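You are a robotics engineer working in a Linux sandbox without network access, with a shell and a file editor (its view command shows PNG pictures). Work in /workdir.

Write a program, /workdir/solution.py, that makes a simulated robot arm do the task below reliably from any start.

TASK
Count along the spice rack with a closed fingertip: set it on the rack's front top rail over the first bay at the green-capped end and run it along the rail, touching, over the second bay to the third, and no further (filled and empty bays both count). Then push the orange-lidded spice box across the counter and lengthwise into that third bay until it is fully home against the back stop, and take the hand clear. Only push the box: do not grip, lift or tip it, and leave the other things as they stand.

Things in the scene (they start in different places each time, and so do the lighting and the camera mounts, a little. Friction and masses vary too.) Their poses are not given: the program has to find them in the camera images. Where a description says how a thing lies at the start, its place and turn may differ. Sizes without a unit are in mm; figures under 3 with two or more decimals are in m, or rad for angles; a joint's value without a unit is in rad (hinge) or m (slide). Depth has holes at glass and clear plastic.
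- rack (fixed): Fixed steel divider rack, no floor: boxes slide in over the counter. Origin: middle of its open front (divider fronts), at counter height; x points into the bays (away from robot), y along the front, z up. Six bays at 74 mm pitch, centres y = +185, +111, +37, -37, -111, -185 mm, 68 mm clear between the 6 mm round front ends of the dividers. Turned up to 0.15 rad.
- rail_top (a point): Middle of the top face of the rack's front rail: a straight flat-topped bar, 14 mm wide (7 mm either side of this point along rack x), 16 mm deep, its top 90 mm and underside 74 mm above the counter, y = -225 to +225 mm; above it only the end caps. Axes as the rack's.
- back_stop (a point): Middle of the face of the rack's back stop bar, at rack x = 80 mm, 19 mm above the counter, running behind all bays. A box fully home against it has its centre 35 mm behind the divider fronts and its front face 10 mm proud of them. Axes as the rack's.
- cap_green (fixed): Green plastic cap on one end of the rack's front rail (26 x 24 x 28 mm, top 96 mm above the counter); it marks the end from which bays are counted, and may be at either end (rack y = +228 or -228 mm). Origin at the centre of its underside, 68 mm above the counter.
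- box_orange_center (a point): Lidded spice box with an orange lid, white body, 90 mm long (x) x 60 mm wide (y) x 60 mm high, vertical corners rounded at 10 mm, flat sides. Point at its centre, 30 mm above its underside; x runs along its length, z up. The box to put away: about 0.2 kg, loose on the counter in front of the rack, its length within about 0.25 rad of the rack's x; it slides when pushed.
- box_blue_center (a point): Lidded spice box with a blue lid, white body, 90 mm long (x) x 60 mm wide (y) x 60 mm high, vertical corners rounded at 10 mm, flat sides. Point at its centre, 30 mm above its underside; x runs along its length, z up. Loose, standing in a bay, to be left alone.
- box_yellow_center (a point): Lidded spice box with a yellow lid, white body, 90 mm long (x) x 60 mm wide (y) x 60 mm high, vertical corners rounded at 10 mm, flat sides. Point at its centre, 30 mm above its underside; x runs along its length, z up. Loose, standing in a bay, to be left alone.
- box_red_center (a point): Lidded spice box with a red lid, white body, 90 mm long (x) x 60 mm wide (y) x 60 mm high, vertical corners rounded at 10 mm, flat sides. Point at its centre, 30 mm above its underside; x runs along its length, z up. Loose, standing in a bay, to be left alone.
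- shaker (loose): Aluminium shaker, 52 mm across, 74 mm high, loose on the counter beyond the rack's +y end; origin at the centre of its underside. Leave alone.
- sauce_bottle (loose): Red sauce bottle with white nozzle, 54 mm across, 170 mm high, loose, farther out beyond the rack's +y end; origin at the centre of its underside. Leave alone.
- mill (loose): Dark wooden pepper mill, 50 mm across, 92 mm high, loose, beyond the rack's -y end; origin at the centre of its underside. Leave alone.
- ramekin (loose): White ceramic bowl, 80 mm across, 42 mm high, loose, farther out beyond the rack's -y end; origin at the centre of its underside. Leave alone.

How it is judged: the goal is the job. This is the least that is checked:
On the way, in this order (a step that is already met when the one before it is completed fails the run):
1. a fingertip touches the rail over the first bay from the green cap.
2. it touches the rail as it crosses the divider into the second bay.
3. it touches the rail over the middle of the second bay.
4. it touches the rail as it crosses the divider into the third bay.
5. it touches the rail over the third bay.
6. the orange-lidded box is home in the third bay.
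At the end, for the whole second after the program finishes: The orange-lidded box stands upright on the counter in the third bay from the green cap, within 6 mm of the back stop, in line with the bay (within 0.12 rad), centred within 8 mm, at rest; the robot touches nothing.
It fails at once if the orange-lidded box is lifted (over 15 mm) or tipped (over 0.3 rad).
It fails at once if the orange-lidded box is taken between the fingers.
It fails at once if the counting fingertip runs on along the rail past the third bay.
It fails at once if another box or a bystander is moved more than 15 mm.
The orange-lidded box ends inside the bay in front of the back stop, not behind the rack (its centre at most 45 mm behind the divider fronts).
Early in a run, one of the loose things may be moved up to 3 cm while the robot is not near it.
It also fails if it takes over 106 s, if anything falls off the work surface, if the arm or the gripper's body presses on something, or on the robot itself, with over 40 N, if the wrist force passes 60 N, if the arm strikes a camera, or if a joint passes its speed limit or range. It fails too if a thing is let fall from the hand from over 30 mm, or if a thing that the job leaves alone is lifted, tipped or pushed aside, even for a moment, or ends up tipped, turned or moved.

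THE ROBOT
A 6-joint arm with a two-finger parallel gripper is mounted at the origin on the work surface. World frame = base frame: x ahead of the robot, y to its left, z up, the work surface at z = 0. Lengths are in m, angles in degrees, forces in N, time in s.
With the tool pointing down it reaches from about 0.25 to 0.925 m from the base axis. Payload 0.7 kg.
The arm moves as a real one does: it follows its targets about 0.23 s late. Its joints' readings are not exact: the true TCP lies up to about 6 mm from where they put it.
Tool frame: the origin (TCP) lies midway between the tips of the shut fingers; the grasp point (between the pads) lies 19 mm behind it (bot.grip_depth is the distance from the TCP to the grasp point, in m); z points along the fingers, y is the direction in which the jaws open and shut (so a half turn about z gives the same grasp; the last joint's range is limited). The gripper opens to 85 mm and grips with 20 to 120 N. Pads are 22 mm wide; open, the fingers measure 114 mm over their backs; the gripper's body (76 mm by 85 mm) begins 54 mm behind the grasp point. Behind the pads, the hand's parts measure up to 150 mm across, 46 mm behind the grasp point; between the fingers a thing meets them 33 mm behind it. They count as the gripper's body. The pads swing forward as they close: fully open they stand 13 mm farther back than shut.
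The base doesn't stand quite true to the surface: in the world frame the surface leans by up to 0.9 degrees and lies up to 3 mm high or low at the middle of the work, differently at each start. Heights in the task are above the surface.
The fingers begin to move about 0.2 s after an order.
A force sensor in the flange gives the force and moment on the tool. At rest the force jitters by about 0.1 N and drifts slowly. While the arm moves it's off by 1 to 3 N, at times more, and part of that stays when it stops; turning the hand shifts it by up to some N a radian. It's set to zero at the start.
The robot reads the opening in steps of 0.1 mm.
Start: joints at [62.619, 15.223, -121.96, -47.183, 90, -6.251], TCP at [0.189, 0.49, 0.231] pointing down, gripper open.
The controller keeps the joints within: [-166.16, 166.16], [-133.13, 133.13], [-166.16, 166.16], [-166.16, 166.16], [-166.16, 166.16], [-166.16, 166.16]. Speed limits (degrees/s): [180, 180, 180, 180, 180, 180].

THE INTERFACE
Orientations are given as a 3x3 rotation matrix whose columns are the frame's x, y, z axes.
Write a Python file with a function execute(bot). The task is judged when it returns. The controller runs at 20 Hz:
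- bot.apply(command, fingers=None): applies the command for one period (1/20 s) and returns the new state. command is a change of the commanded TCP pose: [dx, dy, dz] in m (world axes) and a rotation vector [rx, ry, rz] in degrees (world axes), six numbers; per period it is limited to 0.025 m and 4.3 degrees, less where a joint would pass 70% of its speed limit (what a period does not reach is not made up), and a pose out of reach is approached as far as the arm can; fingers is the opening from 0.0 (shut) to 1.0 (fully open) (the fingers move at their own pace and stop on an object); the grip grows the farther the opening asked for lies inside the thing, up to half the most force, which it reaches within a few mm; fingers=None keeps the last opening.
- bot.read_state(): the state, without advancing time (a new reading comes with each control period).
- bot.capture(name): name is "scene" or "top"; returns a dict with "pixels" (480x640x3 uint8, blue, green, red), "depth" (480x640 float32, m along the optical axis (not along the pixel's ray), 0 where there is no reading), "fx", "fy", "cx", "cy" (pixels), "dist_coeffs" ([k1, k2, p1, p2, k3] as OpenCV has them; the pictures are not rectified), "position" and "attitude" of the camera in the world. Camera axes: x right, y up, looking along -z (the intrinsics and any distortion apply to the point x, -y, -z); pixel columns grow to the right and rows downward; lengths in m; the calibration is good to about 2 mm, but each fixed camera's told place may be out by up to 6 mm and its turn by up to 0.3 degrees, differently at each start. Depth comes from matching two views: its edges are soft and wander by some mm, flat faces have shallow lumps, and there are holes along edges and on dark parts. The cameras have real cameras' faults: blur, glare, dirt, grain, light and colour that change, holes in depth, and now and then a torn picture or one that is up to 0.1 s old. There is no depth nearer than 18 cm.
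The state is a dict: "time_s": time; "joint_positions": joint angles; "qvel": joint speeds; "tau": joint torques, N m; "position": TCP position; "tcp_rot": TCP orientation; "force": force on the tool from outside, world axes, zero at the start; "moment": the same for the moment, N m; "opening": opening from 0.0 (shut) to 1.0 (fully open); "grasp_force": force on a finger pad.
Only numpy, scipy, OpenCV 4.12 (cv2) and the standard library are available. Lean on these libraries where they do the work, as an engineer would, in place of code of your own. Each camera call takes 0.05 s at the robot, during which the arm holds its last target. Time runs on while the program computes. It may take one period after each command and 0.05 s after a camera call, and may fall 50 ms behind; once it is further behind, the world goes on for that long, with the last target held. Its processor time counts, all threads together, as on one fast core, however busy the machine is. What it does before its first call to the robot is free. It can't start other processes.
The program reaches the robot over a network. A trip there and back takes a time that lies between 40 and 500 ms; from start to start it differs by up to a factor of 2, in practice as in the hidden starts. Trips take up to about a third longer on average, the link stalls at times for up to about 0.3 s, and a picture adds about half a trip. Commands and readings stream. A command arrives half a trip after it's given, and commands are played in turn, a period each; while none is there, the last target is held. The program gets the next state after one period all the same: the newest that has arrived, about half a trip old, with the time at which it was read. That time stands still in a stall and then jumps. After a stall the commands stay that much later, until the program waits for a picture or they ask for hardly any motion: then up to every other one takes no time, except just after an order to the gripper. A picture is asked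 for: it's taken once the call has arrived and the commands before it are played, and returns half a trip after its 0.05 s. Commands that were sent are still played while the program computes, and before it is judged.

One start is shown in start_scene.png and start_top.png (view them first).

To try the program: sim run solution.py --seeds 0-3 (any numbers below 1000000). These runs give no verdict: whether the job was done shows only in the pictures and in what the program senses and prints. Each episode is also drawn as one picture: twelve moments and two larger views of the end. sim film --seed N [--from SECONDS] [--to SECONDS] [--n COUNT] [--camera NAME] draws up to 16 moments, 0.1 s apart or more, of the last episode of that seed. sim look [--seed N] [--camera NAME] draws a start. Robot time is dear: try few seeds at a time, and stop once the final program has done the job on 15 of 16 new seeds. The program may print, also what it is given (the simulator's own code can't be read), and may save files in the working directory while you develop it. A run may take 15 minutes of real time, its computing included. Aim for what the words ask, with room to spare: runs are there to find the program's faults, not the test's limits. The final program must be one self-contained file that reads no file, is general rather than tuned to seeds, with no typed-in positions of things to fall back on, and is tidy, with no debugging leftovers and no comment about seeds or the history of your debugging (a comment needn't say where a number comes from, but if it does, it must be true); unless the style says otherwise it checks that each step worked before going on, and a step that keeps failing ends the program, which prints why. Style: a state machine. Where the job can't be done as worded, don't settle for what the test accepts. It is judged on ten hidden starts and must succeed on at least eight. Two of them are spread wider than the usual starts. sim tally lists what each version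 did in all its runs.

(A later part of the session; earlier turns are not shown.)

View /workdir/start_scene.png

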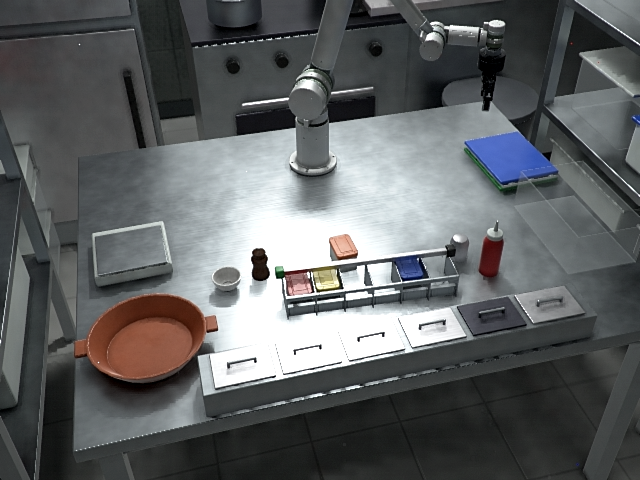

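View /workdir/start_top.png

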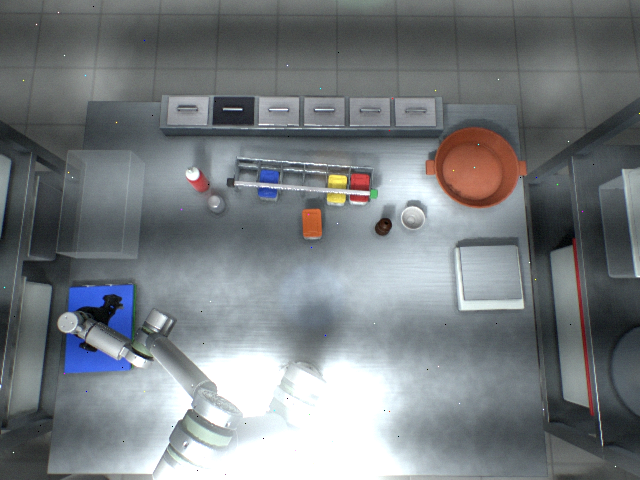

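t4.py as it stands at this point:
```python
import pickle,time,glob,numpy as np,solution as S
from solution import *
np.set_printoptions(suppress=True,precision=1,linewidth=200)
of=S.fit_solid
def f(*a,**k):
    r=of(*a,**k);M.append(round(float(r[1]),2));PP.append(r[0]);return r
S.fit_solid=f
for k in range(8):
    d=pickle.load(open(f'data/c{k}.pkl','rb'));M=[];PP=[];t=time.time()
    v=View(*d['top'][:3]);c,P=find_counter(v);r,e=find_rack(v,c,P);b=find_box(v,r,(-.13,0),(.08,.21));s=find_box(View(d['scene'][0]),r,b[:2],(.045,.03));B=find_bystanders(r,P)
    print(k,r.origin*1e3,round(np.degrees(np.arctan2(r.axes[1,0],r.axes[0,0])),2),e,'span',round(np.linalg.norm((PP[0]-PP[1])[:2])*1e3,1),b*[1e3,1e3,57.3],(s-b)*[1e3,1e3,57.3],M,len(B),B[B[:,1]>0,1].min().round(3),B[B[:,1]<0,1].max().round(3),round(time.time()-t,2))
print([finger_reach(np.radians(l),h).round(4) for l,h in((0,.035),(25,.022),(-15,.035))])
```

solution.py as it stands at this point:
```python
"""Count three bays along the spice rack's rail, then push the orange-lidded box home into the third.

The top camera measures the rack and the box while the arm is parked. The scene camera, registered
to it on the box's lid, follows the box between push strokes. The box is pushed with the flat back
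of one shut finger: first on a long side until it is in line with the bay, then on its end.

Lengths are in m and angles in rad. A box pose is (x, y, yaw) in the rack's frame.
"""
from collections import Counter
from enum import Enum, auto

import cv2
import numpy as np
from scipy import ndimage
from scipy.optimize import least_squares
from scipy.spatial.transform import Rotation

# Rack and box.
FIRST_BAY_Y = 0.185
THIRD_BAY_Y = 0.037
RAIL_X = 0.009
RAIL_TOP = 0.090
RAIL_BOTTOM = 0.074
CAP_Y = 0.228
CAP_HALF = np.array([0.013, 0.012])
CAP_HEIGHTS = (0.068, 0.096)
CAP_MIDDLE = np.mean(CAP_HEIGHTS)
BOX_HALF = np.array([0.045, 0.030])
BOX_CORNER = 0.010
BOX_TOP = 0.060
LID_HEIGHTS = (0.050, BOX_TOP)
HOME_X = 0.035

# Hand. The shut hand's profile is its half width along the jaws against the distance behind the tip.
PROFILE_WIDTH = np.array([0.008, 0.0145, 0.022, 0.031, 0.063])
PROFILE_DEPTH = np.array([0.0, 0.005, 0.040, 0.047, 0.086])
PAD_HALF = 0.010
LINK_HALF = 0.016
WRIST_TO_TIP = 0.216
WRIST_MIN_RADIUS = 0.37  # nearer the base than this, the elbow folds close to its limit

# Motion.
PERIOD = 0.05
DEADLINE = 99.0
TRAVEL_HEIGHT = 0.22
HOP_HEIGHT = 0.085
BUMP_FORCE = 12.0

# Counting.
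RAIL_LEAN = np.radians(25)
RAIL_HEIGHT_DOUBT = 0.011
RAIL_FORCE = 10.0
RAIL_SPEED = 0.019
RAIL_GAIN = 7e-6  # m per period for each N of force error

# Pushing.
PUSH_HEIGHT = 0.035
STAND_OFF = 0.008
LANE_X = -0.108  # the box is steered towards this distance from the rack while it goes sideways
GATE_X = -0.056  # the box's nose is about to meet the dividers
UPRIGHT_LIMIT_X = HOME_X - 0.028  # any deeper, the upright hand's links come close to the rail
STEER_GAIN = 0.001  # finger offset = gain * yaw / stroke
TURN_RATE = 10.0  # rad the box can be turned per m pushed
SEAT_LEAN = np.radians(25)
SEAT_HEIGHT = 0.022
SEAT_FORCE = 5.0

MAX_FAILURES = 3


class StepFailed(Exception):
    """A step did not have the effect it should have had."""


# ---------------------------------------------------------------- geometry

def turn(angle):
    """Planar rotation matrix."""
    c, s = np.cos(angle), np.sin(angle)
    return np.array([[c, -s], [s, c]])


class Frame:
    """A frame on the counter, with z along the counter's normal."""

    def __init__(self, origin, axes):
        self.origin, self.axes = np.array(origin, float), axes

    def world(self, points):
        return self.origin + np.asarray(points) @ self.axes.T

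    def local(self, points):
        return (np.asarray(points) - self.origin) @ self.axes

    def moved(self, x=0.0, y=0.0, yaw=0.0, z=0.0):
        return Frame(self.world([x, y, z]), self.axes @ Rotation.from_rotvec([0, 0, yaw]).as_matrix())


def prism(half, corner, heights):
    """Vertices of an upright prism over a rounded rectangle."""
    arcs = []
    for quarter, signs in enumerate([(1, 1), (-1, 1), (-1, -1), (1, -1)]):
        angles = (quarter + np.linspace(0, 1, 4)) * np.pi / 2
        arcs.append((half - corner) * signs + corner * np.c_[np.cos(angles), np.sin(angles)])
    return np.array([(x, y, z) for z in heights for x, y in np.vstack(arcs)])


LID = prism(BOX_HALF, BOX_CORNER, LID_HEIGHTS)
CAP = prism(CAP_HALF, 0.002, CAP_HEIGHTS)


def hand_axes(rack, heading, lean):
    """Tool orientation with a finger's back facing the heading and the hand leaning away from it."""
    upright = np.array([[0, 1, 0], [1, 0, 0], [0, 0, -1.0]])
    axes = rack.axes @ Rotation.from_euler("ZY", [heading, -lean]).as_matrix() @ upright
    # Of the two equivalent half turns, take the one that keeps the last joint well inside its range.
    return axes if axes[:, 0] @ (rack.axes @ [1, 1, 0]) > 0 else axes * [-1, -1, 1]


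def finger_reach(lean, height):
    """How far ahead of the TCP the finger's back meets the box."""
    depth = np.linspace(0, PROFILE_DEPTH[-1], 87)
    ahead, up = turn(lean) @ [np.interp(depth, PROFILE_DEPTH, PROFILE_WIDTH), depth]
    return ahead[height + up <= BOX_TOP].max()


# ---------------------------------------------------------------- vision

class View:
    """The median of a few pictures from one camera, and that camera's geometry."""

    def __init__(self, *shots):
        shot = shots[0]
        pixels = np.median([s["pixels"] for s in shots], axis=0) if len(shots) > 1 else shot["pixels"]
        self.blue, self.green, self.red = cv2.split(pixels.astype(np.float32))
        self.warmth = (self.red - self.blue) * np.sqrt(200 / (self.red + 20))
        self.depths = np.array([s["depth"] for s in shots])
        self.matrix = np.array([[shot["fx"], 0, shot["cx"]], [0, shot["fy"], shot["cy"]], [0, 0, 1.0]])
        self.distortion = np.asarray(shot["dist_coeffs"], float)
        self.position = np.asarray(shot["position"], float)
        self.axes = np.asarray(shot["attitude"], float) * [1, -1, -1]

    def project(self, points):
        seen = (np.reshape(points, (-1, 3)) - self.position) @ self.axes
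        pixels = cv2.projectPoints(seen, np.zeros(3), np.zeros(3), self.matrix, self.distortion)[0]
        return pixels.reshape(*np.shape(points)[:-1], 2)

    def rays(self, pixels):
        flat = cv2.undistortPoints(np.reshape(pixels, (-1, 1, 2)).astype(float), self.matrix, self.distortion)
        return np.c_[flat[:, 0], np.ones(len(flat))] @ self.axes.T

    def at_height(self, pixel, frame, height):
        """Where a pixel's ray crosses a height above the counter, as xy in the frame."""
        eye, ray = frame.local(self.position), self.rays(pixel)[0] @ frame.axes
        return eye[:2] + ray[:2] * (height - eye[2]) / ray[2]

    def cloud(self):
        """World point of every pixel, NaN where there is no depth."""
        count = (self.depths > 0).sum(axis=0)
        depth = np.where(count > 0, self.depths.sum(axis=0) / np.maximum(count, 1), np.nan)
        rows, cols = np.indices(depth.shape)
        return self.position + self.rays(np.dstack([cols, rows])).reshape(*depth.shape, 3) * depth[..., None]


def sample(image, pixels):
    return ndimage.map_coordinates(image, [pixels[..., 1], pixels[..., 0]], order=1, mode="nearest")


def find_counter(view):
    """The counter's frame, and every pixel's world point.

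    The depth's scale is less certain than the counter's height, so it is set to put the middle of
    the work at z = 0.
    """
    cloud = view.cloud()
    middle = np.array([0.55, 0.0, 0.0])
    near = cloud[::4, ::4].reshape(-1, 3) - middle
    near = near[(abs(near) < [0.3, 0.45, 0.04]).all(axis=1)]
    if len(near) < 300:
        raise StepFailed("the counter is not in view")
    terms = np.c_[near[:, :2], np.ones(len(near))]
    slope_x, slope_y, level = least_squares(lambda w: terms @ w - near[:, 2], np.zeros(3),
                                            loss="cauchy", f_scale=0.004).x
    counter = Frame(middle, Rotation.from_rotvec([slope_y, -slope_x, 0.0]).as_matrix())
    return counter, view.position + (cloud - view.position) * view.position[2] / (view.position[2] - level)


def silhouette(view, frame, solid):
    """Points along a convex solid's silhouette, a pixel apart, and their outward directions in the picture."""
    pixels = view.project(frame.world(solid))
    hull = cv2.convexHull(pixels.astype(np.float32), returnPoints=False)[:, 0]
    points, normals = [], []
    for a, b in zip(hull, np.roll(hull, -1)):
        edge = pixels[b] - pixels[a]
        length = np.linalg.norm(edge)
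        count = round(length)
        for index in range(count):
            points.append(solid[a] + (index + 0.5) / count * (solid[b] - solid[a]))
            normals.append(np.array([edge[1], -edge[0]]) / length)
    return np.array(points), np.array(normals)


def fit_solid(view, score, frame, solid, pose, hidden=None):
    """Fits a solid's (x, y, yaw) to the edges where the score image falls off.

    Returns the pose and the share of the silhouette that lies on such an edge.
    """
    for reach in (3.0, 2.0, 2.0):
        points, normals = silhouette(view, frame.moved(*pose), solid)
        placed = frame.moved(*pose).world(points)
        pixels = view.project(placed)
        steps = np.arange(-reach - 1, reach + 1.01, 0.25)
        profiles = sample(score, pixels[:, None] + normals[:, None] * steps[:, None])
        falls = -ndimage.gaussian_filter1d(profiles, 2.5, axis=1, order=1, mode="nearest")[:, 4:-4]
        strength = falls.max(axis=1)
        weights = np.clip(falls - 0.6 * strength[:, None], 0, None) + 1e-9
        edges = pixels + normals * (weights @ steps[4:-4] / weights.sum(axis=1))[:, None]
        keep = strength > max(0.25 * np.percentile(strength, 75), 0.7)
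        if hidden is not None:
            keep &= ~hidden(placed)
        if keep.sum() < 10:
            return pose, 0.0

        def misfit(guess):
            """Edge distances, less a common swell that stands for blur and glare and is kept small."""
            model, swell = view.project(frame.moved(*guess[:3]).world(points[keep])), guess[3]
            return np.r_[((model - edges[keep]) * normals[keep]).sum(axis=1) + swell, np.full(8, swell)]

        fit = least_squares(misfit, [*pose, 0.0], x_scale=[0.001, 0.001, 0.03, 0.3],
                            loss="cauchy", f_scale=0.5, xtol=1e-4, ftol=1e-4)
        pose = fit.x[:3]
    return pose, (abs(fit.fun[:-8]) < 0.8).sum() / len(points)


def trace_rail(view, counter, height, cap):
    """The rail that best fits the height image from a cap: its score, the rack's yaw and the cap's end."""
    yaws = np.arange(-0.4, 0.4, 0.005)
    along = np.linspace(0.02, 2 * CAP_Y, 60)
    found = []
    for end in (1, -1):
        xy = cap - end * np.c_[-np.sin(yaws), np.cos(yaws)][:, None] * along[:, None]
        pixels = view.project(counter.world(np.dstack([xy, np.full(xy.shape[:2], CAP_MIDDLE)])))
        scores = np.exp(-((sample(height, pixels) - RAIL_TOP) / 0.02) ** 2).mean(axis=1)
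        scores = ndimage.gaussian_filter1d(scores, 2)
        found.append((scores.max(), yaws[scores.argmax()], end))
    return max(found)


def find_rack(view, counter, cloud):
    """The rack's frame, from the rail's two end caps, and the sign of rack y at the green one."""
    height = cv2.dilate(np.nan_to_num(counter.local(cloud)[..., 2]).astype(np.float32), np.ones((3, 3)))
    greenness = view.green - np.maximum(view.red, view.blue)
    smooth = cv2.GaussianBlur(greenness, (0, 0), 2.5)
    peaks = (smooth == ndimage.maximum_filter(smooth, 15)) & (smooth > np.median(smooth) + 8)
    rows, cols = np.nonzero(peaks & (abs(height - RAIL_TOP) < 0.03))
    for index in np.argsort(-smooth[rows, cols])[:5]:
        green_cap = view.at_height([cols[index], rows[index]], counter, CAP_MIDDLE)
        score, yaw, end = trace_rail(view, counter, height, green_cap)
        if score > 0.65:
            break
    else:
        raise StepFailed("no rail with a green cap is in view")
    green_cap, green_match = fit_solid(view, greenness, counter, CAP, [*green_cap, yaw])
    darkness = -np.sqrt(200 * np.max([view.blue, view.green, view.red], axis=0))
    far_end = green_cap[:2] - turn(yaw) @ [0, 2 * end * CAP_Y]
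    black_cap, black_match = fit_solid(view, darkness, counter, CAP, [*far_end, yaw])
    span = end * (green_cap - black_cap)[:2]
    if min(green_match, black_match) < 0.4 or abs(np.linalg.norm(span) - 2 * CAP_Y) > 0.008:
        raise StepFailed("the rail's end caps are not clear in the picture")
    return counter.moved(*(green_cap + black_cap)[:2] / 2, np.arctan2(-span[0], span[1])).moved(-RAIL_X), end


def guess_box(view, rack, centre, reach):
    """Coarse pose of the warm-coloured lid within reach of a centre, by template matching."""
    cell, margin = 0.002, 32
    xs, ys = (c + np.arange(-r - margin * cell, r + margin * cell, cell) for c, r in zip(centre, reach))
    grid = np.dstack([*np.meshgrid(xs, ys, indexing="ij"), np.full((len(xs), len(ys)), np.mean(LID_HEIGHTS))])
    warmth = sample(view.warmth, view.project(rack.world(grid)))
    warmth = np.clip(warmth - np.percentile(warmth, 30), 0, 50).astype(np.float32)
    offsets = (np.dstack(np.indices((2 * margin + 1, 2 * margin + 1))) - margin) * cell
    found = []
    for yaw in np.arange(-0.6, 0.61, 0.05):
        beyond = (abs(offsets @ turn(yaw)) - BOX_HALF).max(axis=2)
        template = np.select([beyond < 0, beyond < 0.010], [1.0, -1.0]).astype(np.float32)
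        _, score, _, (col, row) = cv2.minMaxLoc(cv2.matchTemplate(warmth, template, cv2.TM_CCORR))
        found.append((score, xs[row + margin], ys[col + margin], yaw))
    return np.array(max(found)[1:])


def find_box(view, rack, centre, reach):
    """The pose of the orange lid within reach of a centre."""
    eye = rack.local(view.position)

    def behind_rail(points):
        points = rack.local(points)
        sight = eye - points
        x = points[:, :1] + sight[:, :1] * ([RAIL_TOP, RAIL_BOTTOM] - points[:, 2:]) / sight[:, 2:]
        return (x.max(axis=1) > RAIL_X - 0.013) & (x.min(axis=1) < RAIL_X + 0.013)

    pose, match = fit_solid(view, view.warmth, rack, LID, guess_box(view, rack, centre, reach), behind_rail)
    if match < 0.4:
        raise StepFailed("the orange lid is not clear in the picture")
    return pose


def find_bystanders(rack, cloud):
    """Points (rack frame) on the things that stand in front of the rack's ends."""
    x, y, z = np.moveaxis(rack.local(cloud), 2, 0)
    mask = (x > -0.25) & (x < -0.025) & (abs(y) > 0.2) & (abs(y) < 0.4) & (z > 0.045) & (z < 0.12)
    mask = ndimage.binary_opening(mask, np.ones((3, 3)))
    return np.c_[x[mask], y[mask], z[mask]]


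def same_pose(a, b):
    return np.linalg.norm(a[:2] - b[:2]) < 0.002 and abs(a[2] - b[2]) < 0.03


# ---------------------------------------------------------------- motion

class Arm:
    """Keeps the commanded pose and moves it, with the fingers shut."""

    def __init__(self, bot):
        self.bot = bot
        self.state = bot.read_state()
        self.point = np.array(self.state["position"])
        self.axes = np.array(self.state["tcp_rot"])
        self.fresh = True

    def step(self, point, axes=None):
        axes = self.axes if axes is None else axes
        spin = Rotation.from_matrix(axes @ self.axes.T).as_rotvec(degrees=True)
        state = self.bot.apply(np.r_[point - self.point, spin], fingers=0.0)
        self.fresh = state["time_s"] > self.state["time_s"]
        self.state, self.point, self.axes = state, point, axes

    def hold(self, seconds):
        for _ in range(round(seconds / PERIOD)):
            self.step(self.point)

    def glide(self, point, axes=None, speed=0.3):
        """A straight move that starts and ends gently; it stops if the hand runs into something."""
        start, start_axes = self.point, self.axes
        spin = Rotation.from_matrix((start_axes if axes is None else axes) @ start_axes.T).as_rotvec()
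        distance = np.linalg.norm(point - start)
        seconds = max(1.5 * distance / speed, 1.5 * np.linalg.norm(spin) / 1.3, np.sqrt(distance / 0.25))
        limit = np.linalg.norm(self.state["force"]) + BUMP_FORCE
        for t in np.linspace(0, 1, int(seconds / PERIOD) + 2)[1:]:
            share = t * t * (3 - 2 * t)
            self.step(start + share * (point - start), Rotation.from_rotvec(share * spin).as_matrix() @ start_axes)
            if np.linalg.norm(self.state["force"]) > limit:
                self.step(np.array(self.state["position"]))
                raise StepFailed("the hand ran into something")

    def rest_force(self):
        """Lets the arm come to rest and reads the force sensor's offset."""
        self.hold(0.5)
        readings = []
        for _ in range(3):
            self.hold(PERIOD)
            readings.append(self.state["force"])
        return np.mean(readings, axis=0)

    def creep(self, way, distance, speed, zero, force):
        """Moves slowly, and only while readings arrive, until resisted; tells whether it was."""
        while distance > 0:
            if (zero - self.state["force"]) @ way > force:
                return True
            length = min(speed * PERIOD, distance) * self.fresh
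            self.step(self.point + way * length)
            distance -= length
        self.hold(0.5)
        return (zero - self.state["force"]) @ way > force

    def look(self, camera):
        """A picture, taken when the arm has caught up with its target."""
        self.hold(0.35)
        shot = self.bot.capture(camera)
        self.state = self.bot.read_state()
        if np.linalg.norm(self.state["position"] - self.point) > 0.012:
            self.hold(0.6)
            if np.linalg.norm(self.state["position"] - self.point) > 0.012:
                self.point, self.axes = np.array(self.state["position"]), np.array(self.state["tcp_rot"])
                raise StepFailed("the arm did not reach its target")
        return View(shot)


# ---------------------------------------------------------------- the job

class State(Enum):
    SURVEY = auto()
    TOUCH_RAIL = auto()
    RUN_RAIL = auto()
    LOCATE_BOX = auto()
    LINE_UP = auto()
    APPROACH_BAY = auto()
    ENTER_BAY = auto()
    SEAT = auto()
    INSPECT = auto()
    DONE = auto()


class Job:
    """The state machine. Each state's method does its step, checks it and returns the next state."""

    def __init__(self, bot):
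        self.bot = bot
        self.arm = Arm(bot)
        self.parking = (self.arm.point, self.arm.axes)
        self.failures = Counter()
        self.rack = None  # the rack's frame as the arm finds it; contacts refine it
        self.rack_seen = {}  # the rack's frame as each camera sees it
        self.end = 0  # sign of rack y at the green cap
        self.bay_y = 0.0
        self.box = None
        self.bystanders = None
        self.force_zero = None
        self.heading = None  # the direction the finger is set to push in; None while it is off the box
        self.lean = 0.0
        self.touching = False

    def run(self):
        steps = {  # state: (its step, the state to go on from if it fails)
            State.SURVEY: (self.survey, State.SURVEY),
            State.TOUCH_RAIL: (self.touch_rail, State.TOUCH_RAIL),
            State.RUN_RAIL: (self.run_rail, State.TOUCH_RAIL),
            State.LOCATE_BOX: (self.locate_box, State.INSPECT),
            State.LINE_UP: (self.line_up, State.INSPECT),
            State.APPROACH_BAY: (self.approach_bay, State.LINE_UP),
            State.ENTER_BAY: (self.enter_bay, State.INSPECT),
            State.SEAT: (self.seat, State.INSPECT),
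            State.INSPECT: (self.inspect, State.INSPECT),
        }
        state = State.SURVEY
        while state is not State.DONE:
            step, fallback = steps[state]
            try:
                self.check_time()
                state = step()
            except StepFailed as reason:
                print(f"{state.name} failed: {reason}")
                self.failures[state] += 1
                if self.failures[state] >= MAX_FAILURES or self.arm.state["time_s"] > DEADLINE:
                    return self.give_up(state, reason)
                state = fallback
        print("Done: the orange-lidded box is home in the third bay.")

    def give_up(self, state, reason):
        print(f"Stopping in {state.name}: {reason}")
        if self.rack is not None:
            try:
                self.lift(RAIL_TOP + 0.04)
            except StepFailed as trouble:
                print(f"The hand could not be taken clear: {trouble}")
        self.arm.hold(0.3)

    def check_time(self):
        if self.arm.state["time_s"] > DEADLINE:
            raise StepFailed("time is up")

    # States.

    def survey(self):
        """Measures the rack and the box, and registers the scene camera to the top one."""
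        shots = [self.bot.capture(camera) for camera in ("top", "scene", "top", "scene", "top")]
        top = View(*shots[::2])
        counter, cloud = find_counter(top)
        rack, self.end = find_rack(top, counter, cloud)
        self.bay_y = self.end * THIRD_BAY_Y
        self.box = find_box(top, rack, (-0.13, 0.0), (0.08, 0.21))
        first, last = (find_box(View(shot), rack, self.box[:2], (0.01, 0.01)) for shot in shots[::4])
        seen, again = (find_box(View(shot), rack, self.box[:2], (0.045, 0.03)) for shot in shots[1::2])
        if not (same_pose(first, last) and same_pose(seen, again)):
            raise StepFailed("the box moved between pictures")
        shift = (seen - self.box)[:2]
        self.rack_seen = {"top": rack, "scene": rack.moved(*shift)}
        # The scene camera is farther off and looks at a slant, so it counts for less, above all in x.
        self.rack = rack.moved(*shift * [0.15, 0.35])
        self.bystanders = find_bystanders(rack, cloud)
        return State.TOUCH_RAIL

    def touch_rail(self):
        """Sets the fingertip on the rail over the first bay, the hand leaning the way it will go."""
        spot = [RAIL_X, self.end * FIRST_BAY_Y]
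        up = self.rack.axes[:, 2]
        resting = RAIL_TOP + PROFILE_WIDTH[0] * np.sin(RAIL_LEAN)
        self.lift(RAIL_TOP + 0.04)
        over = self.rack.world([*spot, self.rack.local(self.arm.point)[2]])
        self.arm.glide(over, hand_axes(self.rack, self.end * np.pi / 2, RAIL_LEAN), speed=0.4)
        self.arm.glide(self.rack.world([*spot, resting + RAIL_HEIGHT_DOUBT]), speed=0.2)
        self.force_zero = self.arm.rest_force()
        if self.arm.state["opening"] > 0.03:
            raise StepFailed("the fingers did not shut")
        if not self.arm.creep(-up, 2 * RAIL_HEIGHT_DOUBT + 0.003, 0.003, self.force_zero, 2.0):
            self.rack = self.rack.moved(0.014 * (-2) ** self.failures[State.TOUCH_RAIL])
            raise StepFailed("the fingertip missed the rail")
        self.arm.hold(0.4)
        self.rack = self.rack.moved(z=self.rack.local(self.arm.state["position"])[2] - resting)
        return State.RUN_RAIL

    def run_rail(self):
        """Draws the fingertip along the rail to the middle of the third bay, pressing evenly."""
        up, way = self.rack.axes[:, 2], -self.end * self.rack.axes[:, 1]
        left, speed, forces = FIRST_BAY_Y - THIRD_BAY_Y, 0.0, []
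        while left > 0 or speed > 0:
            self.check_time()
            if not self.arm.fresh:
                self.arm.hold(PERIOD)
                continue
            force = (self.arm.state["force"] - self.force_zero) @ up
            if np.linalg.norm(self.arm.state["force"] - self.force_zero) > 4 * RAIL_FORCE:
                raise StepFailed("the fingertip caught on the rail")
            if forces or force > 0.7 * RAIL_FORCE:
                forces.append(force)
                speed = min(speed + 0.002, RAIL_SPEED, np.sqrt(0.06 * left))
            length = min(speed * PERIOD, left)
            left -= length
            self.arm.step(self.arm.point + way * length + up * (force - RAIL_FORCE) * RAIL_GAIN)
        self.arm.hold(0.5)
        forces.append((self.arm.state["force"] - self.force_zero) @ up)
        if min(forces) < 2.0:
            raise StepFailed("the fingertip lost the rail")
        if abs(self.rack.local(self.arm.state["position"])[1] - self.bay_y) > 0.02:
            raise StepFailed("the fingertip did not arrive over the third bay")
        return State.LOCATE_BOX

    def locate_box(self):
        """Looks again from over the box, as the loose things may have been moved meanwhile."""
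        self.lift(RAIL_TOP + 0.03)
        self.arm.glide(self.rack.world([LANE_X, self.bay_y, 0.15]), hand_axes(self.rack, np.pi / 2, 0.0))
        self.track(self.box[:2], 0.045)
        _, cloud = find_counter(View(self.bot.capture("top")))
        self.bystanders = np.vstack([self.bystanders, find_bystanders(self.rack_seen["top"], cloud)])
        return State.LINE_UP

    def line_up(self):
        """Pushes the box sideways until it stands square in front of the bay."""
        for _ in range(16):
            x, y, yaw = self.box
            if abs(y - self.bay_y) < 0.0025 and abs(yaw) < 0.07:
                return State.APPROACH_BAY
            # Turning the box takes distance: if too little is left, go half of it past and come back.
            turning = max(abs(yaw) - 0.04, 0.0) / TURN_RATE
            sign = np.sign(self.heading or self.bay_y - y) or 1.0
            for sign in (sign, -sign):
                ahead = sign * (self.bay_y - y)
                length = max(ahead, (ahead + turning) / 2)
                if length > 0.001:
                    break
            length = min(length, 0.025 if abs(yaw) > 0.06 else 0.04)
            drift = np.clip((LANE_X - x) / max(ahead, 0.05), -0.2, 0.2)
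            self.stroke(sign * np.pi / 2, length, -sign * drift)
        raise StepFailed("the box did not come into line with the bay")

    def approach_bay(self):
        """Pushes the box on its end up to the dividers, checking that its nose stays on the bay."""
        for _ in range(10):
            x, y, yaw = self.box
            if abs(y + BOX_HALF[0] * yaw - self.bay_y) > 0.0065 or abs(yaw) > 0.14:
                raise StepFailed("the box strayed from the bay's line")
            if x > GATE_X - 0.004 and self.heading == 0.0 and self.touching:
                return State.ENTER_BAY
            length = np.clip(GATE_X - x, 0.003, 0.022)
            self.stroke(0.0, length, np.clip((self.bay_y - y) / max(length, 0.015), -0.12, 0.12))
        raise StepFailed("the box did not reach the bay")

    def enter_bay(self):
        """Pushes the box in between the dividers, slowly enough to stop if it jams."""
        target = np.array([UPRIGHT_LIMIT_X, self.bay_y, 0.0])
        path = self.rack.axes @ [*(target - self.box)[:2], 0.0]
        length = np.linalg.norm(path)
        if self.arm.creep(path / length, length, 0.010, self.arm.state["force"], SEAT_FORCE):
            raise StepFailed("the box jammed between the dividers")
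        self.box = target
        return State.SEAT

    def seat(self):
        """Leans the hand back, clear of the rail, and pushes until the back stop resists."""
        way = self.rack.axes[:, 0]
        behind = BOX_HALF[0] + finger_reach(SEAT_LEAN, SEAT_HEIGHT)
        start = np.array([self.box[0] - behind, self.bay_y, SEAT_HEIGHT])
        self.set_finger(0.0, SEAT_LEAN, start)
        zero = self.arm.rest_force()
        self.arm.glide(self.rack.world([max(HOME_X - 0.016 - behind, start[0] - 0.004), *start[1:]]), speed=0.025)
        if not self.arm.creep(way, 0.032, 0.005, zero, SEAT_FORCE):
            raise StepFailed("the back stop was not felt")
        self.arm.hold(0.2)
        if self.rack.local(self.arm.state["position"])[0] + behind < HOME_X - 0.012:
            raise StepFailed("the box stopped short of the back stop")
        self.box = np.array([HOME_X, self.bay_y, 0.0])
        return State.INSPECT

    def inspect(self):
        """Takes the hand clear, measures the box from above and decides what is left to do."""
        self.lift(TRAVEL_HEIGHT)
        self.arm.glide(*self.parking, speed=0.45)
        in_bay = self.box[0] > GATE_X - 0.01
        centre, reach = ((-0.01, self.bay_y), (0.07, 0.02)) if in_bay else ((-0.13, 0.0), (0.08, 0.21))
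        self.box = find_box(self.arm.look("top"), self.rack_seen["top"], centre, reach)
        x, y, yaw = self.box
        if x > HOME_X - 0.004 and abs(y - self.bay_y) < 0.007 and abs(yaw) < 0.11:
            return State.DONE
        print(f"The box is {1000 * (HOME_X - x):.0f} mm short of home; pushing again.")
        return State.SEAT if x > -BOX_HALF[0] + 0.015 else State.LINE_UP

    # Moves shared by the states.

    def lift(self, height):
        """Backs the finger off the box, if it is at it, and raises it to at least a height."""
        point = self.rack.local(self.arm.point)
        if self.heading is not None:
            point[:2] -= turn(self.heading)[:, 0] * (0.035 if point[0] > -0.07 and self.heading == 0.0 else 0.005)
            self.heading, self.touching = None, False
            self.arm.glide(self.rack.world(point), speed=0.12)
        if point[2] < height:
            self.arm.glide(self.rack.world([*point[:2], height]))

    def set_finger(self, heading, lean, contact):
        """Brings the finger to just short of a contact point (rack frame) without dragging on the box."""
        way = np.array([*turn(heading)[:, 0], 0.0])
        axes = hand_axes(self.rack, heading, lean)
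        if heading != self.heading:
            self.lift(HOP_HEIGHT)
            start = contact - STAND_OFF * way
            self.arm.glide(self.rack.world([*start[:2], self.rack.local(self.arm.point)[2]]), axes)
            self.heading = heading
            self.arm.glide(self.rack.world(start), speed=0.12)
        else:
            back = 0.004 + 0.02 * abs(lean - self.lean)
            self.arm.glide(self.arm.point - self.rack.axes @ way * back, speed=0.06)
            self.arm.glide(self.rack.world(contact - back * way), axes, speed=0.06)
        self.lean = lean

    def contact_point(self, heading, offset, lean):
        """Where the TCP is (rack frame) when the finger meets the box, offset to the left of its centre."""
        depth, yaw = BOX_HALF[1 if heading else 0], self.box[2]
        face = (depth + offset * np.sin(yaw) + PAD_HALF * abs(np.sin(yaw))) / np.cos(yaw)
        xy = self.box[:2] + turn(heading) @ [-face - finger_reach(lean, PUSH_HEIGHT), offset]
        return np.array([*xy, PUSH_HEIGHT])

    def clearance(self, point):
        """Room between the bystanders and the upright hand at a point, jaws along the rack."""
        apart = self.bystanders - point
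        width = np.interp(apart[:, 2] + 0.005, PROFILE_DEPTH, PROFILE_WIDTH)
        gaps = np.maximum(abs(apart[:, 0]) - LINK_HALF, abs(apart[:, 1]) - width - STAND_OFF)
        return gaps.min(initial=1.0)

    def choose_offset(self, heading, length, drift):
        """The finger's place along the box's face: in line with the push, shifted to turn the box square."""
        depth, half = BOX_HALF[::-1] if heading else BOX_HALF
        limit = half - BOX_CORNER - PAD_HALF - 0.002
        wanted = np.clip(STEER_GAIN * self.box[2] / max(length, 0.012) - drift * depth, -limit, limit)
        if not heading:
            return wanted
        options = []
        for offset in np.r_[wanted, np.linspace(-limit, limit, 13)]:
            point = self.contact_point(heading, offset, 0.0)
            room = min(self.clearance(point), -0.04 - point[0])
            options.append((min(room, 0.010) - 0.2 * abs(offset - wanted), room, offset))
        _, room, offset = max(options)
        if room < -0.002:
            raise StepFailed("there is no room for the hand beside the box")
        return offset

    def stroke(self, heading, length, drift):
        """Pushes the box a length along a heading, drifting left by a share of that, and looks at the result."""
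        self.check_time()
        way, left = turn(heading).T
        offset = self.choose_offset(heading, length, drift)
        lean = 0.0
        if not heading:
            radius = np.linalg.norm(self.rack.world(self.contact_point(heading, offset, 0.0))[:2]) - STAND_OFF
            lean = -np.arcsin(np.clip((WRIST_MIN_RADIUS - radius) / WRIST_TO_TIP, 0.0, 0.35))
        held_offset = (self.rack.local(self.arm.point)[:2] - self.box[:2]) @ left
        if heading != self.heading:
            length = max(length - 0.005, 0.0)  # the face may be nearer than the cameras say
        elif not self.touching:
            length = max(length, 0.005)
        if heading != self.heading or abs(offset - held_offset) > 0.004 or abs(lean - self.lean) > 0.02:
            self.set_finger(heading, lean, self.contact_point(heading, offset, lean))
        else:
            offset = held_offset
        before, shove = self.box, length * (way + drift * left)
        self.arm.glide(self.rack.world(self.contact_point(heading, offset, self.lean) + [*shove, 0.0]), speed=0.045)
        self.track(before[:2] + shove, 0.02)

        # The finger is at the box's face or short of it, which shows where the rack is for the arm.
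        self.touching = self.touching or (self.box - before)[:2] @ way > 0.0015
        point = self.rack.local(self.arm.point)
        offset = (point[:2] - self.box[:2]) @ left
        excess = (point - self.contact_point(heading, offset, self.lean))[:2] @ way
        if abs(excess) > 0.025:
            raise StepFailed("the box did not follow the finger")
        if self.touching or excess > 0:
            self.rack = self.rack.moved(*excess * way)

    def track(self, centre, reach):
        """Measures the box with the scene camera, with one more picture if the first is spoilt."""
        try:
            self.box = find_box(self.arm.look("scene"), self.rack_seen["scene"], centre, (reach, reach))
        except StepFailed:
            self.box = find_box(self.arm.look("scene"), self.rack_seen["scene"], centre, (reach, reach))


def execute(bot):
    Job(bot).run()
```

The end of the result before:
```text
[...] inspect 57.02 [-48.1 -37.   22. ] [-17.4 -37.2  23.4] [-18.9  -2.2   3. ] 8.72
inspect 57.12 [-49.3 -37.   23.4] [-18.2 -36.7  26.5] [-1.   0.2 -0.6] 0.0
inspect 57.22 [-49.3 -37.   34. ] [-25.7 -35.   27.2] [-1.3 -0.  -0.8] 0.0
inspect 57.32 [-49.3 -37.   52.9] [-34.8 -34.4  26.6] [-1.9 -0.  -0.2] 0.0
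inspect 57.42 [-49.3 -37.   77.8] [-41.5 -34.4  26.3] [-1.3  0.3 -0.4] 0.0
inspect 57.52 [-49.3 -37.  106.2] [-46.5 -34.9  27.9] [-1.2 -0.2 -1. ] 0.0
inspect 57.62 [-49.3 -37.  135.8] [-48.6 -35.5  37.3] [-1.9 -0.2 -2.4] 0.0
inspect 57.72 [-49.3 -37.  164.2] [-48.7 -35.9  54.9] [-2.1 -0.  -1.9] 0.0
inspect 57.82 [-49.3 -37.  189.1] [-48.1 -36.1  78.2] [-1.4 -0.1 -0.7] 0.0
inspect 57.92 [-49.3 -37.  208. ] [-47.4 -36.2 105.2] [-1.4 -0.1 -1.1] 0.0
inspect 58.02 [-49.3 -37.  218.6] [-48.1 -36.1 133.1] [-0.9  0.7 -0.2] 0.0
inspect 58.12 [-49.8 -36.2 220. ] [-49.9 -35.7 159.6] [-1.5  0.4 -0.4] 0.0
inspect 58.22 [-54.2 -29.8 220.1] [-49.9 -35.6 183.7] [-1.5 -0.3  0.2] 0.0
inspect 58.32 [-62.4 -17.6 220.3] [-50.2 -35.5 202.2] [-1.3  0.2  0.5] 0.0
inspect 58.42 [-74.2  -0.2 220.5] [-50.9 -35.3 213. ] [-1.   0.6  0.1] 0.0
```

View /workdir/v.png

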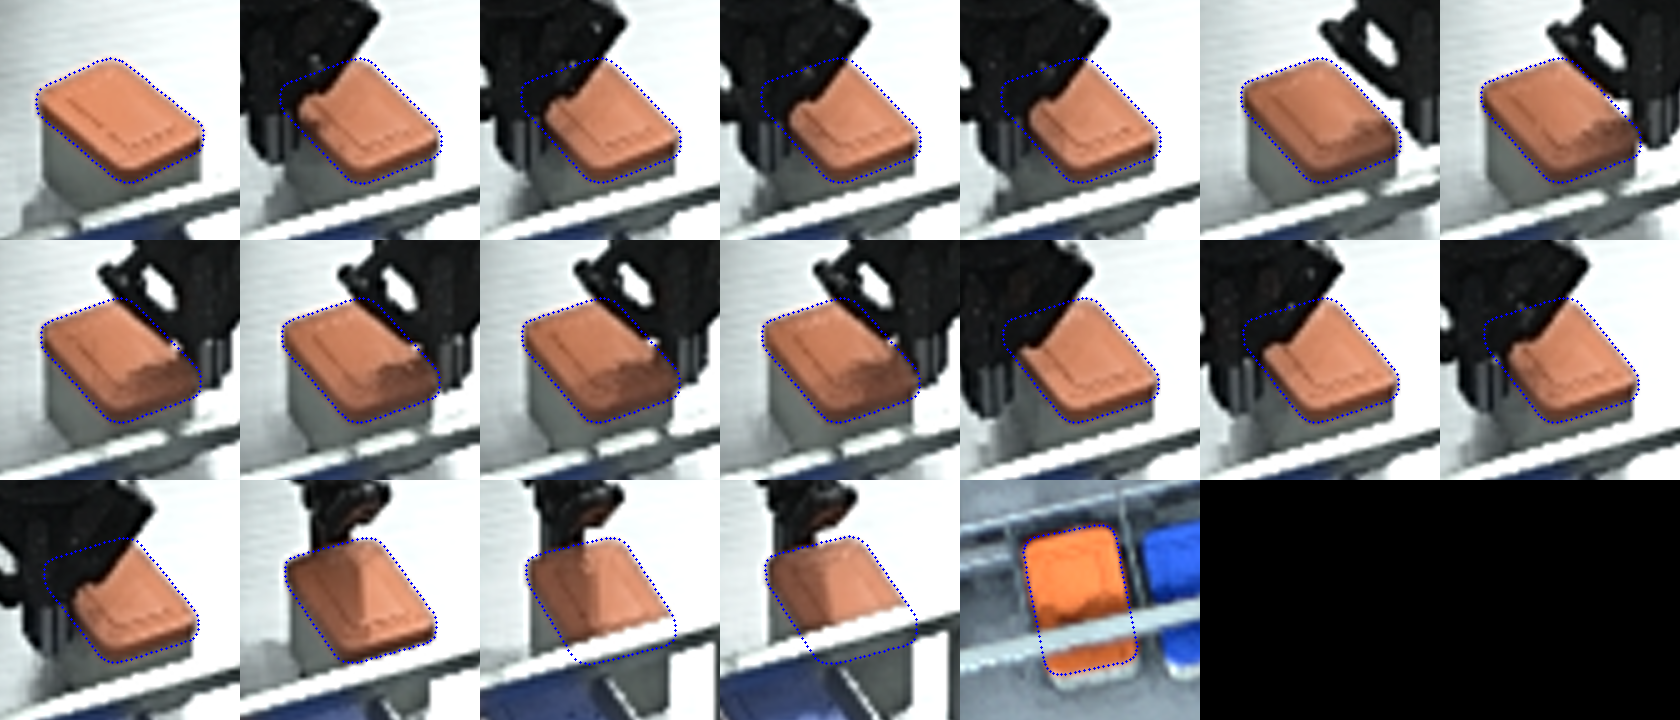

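```bash
cd /workdir; cat > an7.py <<'E'
import pickle,glob,numpy as np,sys
np.set_printoptions(suppress=True,precision=0,linewidth=200)
for f in sys.argv[1:]:
    L=pickle.load(open(f,'rb'))[0];print(f)
    for t in dict.fromkeys(l[0] for l in L):
        S=[l for l in L if l[0]==t];q=np.abs([l[2]['qvel'] for l in S]);i=q.max(1).argmax();dt=np.diff([l[2]['time_s'] for l in S])
        print('  ',t,q.max(0),S[i][2]['position']*1e3,'stale',int((dt==0).sum()),len(dt),'pad',round(max(l[2]['grasp_force'] for l in S),2))
E
python3 an7.py logs/*.pkl
```

```text
logs/r525_-67.pkl
   touch_rail [53. 25. 22. 31. 13. 15.] [342. 137. 229.] stale 0 195 pad 4.72
   run_rail [2. 1. 0. 2. 1. 2.] [ 520. -164.   91.] stale 0 175 pad 7.62
   locate_box [24. 29. 33. 14. 47. 23.] [474. -93. 132.] stale 0 27 pad 6.56
   line_up [36. 21. 14. 24.  2. 35.] [432.   7. 151.] stale 3 215 pad 1.0
   approach_bay [ 7. 31. 13. 48.  4. 77.] [381. -58.  83.] stale 0 134 pad 0.46
   enter_bay [0. 0. 2. 2. 1. 0.] [410. -90.  33.] stale 0 136 pad 0.38
   seat [  5.  54.  20. 116.  11.   3.] [460. -96.  30.] stale 2 156 pad 6.01
   inspect [67. 66. 31. 69. 14. 73.] [351. 153. 222.] stale 0 79 pad 9.45
logs/r536_58.pkl
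   touch_rail [46. 24. 20. 31. 14. 13.] [366. 211. 230.] stale 0 210 pad 4.97
   run_rail [2. 1. 1. 1. 1. 2.] [558.  -4.  88.] stale 0 175 pad 6.41
   locate_box [25. 30. 31. 15. 47. 23.] [499.  14. 130.] stale 0 27 pad 6.33
   line_up [29. 27.  6. 28.  1. 27.] [450.  10.  81.] stale 0 321 pad 0.84
   approach_bay [ 5. 30. 11. 31.  1. 67.] [412. -30.  82.] stale 0 140 pad 0.58
   enter_bay [0. 0. 2. 2. 1. 0.] [438.  -4.  32.] stale 0 137 pad 0.33
   seat [  4.  50.  20. 114.  14.   2.] [488.  10.  25.] stale 0 144 pad 6.13
   inspect [61. 62. 30. 64. 16. 81.] [362. 227. 221.] stale 0 73 pad 8.59
logs/r593_-96.pkl
   touch_rail [50. 22. 27. 26. 12. 16.] [353. 169. 230.] stale 0 223 pad 4.92
   run_rail [2. 1. 1. 1. 1. 2.] [ 593. -169.   87.] stale 0 175 pad 6.69
   locate_box [22. 28. 33. 14. 47. 21.] [ 538. -123.  128.] stale 0 27 pad 6.4
   line_up [30. 20.  8. 23.  1. 29.] [484. -47. 144.] stale 0 167 pad 0.66
   approach_bay [ 7. 24.  9. 24.  0. 76.] [449. -94.  78.] stale 0 130 pad 0.66
   enter_bay [0. 0. 2. 2. 0. 1.] [ 472. -122.   29.] stale 0 137 pad 0.4
   seat [  7.  44.  20. 111.  15.   3.] [ 525. -128.   25.] stale 0 156 pad 6.54
   inspect [64. 52. 29. 52. 15. 71.] [364. 175. 220.] stale 0 83 pad 10.03
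```

```bash
cd /workdir; python3 - <<'E'
s=open('solution.py').read()
def R(a,b):
    global s
    assert s.count(a)==1,a
    s=s.replace(a,b)
R("RAIL_X = 0.009","RAIL_X = 0.0055")
R("""np.array([0.008, 0.0145, 0.022, 0.031, 0.063])""","np.array([0.0075, 0.013, 0.015, 0.020, 0.031, 0.063])")
R("""np.array([0.0, 0.005, 0.040, 0.047, 0.086])""","np.array([0.0, 0.007, 0.028, 0.040, 0.047, 0.086])")
R("PAD_HALF = 0.010","FINGER_HALF = 0.009")
s=s.replace("PAD_HALF","FINGER_HALF")
R("DEADLINE = 99.0","DEADLINE = 98.0")
R("BUMP_FORCE = 12.0\n","""BUMP_FORCE = 15.0
WRIST_ERROR = 3.0  # N the wrist sensor may be off while the arm moves
WRIST_ERROR_PER_TURN = 10.0  # N it may shift for each rad the hand turns
""")
R("""LANE_X = -0.108  # the box is steered towards this distance from the rack while it goes sideways
GATE_X = -0.056 ""","""LANE = (-0.122, -0.102)  # the box is kept between these distances from the rack while it goes sideways
GATE_X = -0.056 """)
R("STEER_GAIN = 0.001 ","STEER_GAIN = 0.002 ")
R("TURN_RATE = 10.0","TURN_RATE = 8.0")
R("SEAT_HEIGHT = 0.022\nSEAT_FORCE = 5.0","SEAT_HEIGHT = 0.024\nSEAT_FORCE = 4.0")
R("""        if hidden is not None:
            keep &= ~hidden(placed)
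""","""        visible = np.ones_like(keep) if hidden is None else ~hidden(placed)
        keep &= visible
""")
R("the share of the silhouette that lies","the share of the visible silhouette that lies")
R(".sum() / len(points)",".sum() / visible.sum()")
R("""    span = end * (green_cap - black_cap)[:2]
    if min(green_match, black_match) < 0.4 or abs(np.linalg.norm(span) - 2 * CAP_Y) > 0.008:
        raise StepFailed("the rail's end caps are not clear in the picture")
    return counter.moved(*(green_cap + black_cap)[:2] / 2, np.arctan2(-span[0], span[1])).moved(-RAIL_X), end
""","""    span = end * (green_cap - black_cap)[:2]
    if min(green_match, black_match) > 0.5 and abs(np.linalg.norm(span) - 2 * CAP_Y) < 0.007:
        rail = counter.moved(*(green_cap + black_cap)[:2] / 2, np.arctan2(-span[0], span[1]))
    elif green_match > 0.5:
        rail = counter.moved(*green_cap[:2], yaw).moved(y=-end * CAP_Y)
    elif black_match > 0.5:
        rail = counter.moved(*black_cap[:2], yaw).moved(y=end * CAP_Y)
    else:
        raise StepFailed("the rail's end caps are not clear in the picture")
    return rail.moved(-RAIL_X), end
""")
R("from the rail's two end caps, and","from the rail and its end caps, and")
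R("""        seconds = max(1.5 * distance / speed, 1.5 * np.linalg.norm(spin) / 1.3, np.sqrt(distance / 0.25))
        limit = np.linalg.norm(self.state["force"]) + BUMP_FORCE
""","""        # Tilting is the slower turn: it swings the whole wrist about the fingertip.
        turning = max(np.linalg.norm(spin) / 1.3, np.linalg.norm(spin[:2]) / 0.55)
        seconds = max(1.5 * distance / speed, 1.5 * turning, np.sqrt(distance / 0.25))
        limit = np.linalg.norm(self.state["force"]) + BUMP_FORCE + WRIST_ERROR_PER_TURN * np.linalg.norm(spin)
""")
R("""    def creep(self, way, distance, speed, zero, force):
        \"\"\"Moves slowly, and only while readings arrive, until resisted; tells whether it was.\"\"\"
        while distance > 0:
            if (zero - self.state["force"]) @ way > force:
                return True
            length = min(speed * PERIOD, distance) * self.fresh
            self.step(self.point + way * length)
            distance -= length
        self.hold(0.5)
        return (zero - self.state["force"]) @ way > force
""","""    def finger_force(self):
        \"\"\"Contact force on the shut fingers; the reading is per pad, and does not drift.\"\"\"
        return 2 * self.state["grasp_force"]

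    def creep(self, way, distance, speed, zero, force):
        \"\"\"Moves slowly, and only while readings arrive, until resisted; tells whether it was.\"\"\"

        def resisted():
            return max(self.finger_force(), (zero - self.state["force"]) @ way - WRIST_ERROR) > force

        while distance > 0 and not resisted():
            self.check_time()
            length = min(speed * PERIOD, distance) * self.fresh
            self.step(self.point + way * length)
            distance -= length
        self.hold(0.5)
        return resisted()
""")
R("""    def check_time(self):
        if self.arm.state["time_s"] > DEADLINE:
            raise StepFailed("time is up")

""","")
head,tail=s.split("class Job:")
s=head+"class Job:"+tail.replace("self.check_time()","self.arm.check_time()")
R("""    def step(self, point, axes=None):""","""    def check_time(self):
        if self.state["time_s"] > DEADLINE:
            raise StepFailed("time is up")

    def step(self, point, axes=None):""")
R("""        resting = RAIL_TOP + PROFILE_WIDTH[0] * np.sin(RAIL_LEAN)
""","")
R("[*spot, resting + RAIL_HEIGHT_DOUBT]","[*spot, TCP_ON_RAIL + RAIL_HEIGHT_DOUBT]")
R("RAIL_HEIGHT_DOUBT = 0.011\n","TCP_ON_RAIL = RAIL_TOP + PROFILE_WIDTH[0] * np.sin(RAIL_LEAN)\nRAIL_HEIGHT_DOUBT = 0.011\n")
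R("self.force_zero, 2.0):","self.force_zero, 1.5):")
R("""        self.arm.hold(0.4)
        self.rack = self.rack.moved(z=self.rack.local(self.arm.state["position"])[2] - resting)
""","")
R("""        if abs(self.rack.local(self.arm.state["position"])[1] - self.bay_y) > 0.02:
            raise StepFailed("the fingertip did not arrive over the third bay")
""","""        _, y, z = self.rack.local(self.arm.state["position"])
        if abs(y - self.bay_y) > 0.02:
            raise StepFailed("the fingertip did not arrive over the third bay")
        self.rack = self.rack.moved(z=z - TCP_ON_RAIL)
""")
R("[LANE_X, self.bay_y, 0.15]","[np.mean(LANE), self.bay_y, 0.15]")
R("np.clip((LANE_X - x) / max(ahead, 0.05), -0.2, 0.2)","np.clip((np.clip(x, *LANE) - x) / max(ahead, 0.05), -0.2, 0.2)")
R("""way, 0.032, 0.005, zero""","way, 0.030, 0.0045, zero")
R("HOME_X - 0.016 - behind","HOME_X - 0.014 - behind")
R("""        self.arm.hold(0.2)
""","")
R("self.arm.glide(self.rack.world([*point[:2], height]))","self.arm.glide(self.rack.world([*point[:2], height]), speed=0.22)")
R("""            room = min(self.clearance(point), -0.04 - point[0])
""","""            radius = np.linalg.norm(self.rack.world(point)[:2])
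            room = min(self.clearance(point), FINGER_LIMIT_X - point[0], radius - UPRIGHT_MIN_RADIUS)
""")
R("WRIST_MIN_RADIUS = 0.37  # nearer the base than this, the elbow folds close to its limit","WRIST_EASY_RADIUS = 0.37  # nearer the base than this, the elbow folds close to its limit\nWRIST_MIN_RADIUS = 0.335")
R("(WRIST_MIN_RADIUS - radius)","(WRIST_EASY_RADIUS - radius)")
R("UPRIGHT_MIN_RADIUS","WRIST_MIN_RADIUS")
R("GATE_X = -0.056","FINGER_LIMIT_X = -0.04  # a finger beside the box stays in front of the boxes in the bays\nGATE_X = -0.056")
R("""        if heading != self.heading:
            length = max(length - 0.005, 0.0)  # the face may be nearer than the cameras say
        elif not self.touching:
            length = max(length, 0.005)
""","""        if heading == self.heading and not self.touching:
            length = max(length, 0.005)
        elif heading != self.heading and abs(heading) not in self.felt_headings:
            length = max(length - 0.004, 0.0)  # the face may be nearer than the cameras say
""")
R("""        self.touching = self.touching or (self.box - before)[:2] @ way > 0.0015
""","""        if self.arm.finger_force() > 0.1 or (self.box - before)[:2] @ way > 0.0025:
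            self.touching = True
            self.felt_headings.add(abs(heading))
""")
R("""        self.touching = False

    def run""","""        self.touching = False
        self.felt_headings = set()  # directions along which a contact has corrected the rack's frame

    def run""")
R("if match < 0.4:","if match < 0.35:")
open('solution.py','w').write(s)
E
python3 t4.py | tail -3
mkdir -p looks; for i in $(seq 100 135); do p=$(sim look --seed $i --camera top | sed 's/picture: //'); mv $p looks/$i.png; done
python3 - <<'E'
import cv2,numpy as np
I=[cv2.imread(f'/workdir/looks/{i}.png') for i in range(100,136)];print(I[0].shape)
T=[]
for i,x in enumerate(I):
    x=cv2.resize(x,(640,480))[130:290,170:450].copy();cv2.putText(x,str(100+i),(2,14),0,.5,(0,255,255));T.append(x)
cv2.imwrite('/workdir/v.png',np.vstack([np.hstack(T[i:i+6]) for i in range(0,36,6)]))
E
```

View /workdir/v.png

```text
6 [569.8  62.   -0.2] -1.88 1 span 457.6 [-118.9   95.6   -1.8] [-6.  -3.  -0.1] [0.81, 0.93, 1.0, 1.0] 337 0.254 -0.263 0.2
7 [607.1   4.4   0.7] -4.33 -1 span 458.0 [-109.2  108.5    0.5] [-13.4   9.6  -0.7] [0.97, 0.91, 1.0, 1.0] 336 0.252 -0.263 0.2
[np.float64(0.0146), np.float64(0.0088), np.float64(0.0231)]
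(480, 640, 3)
```

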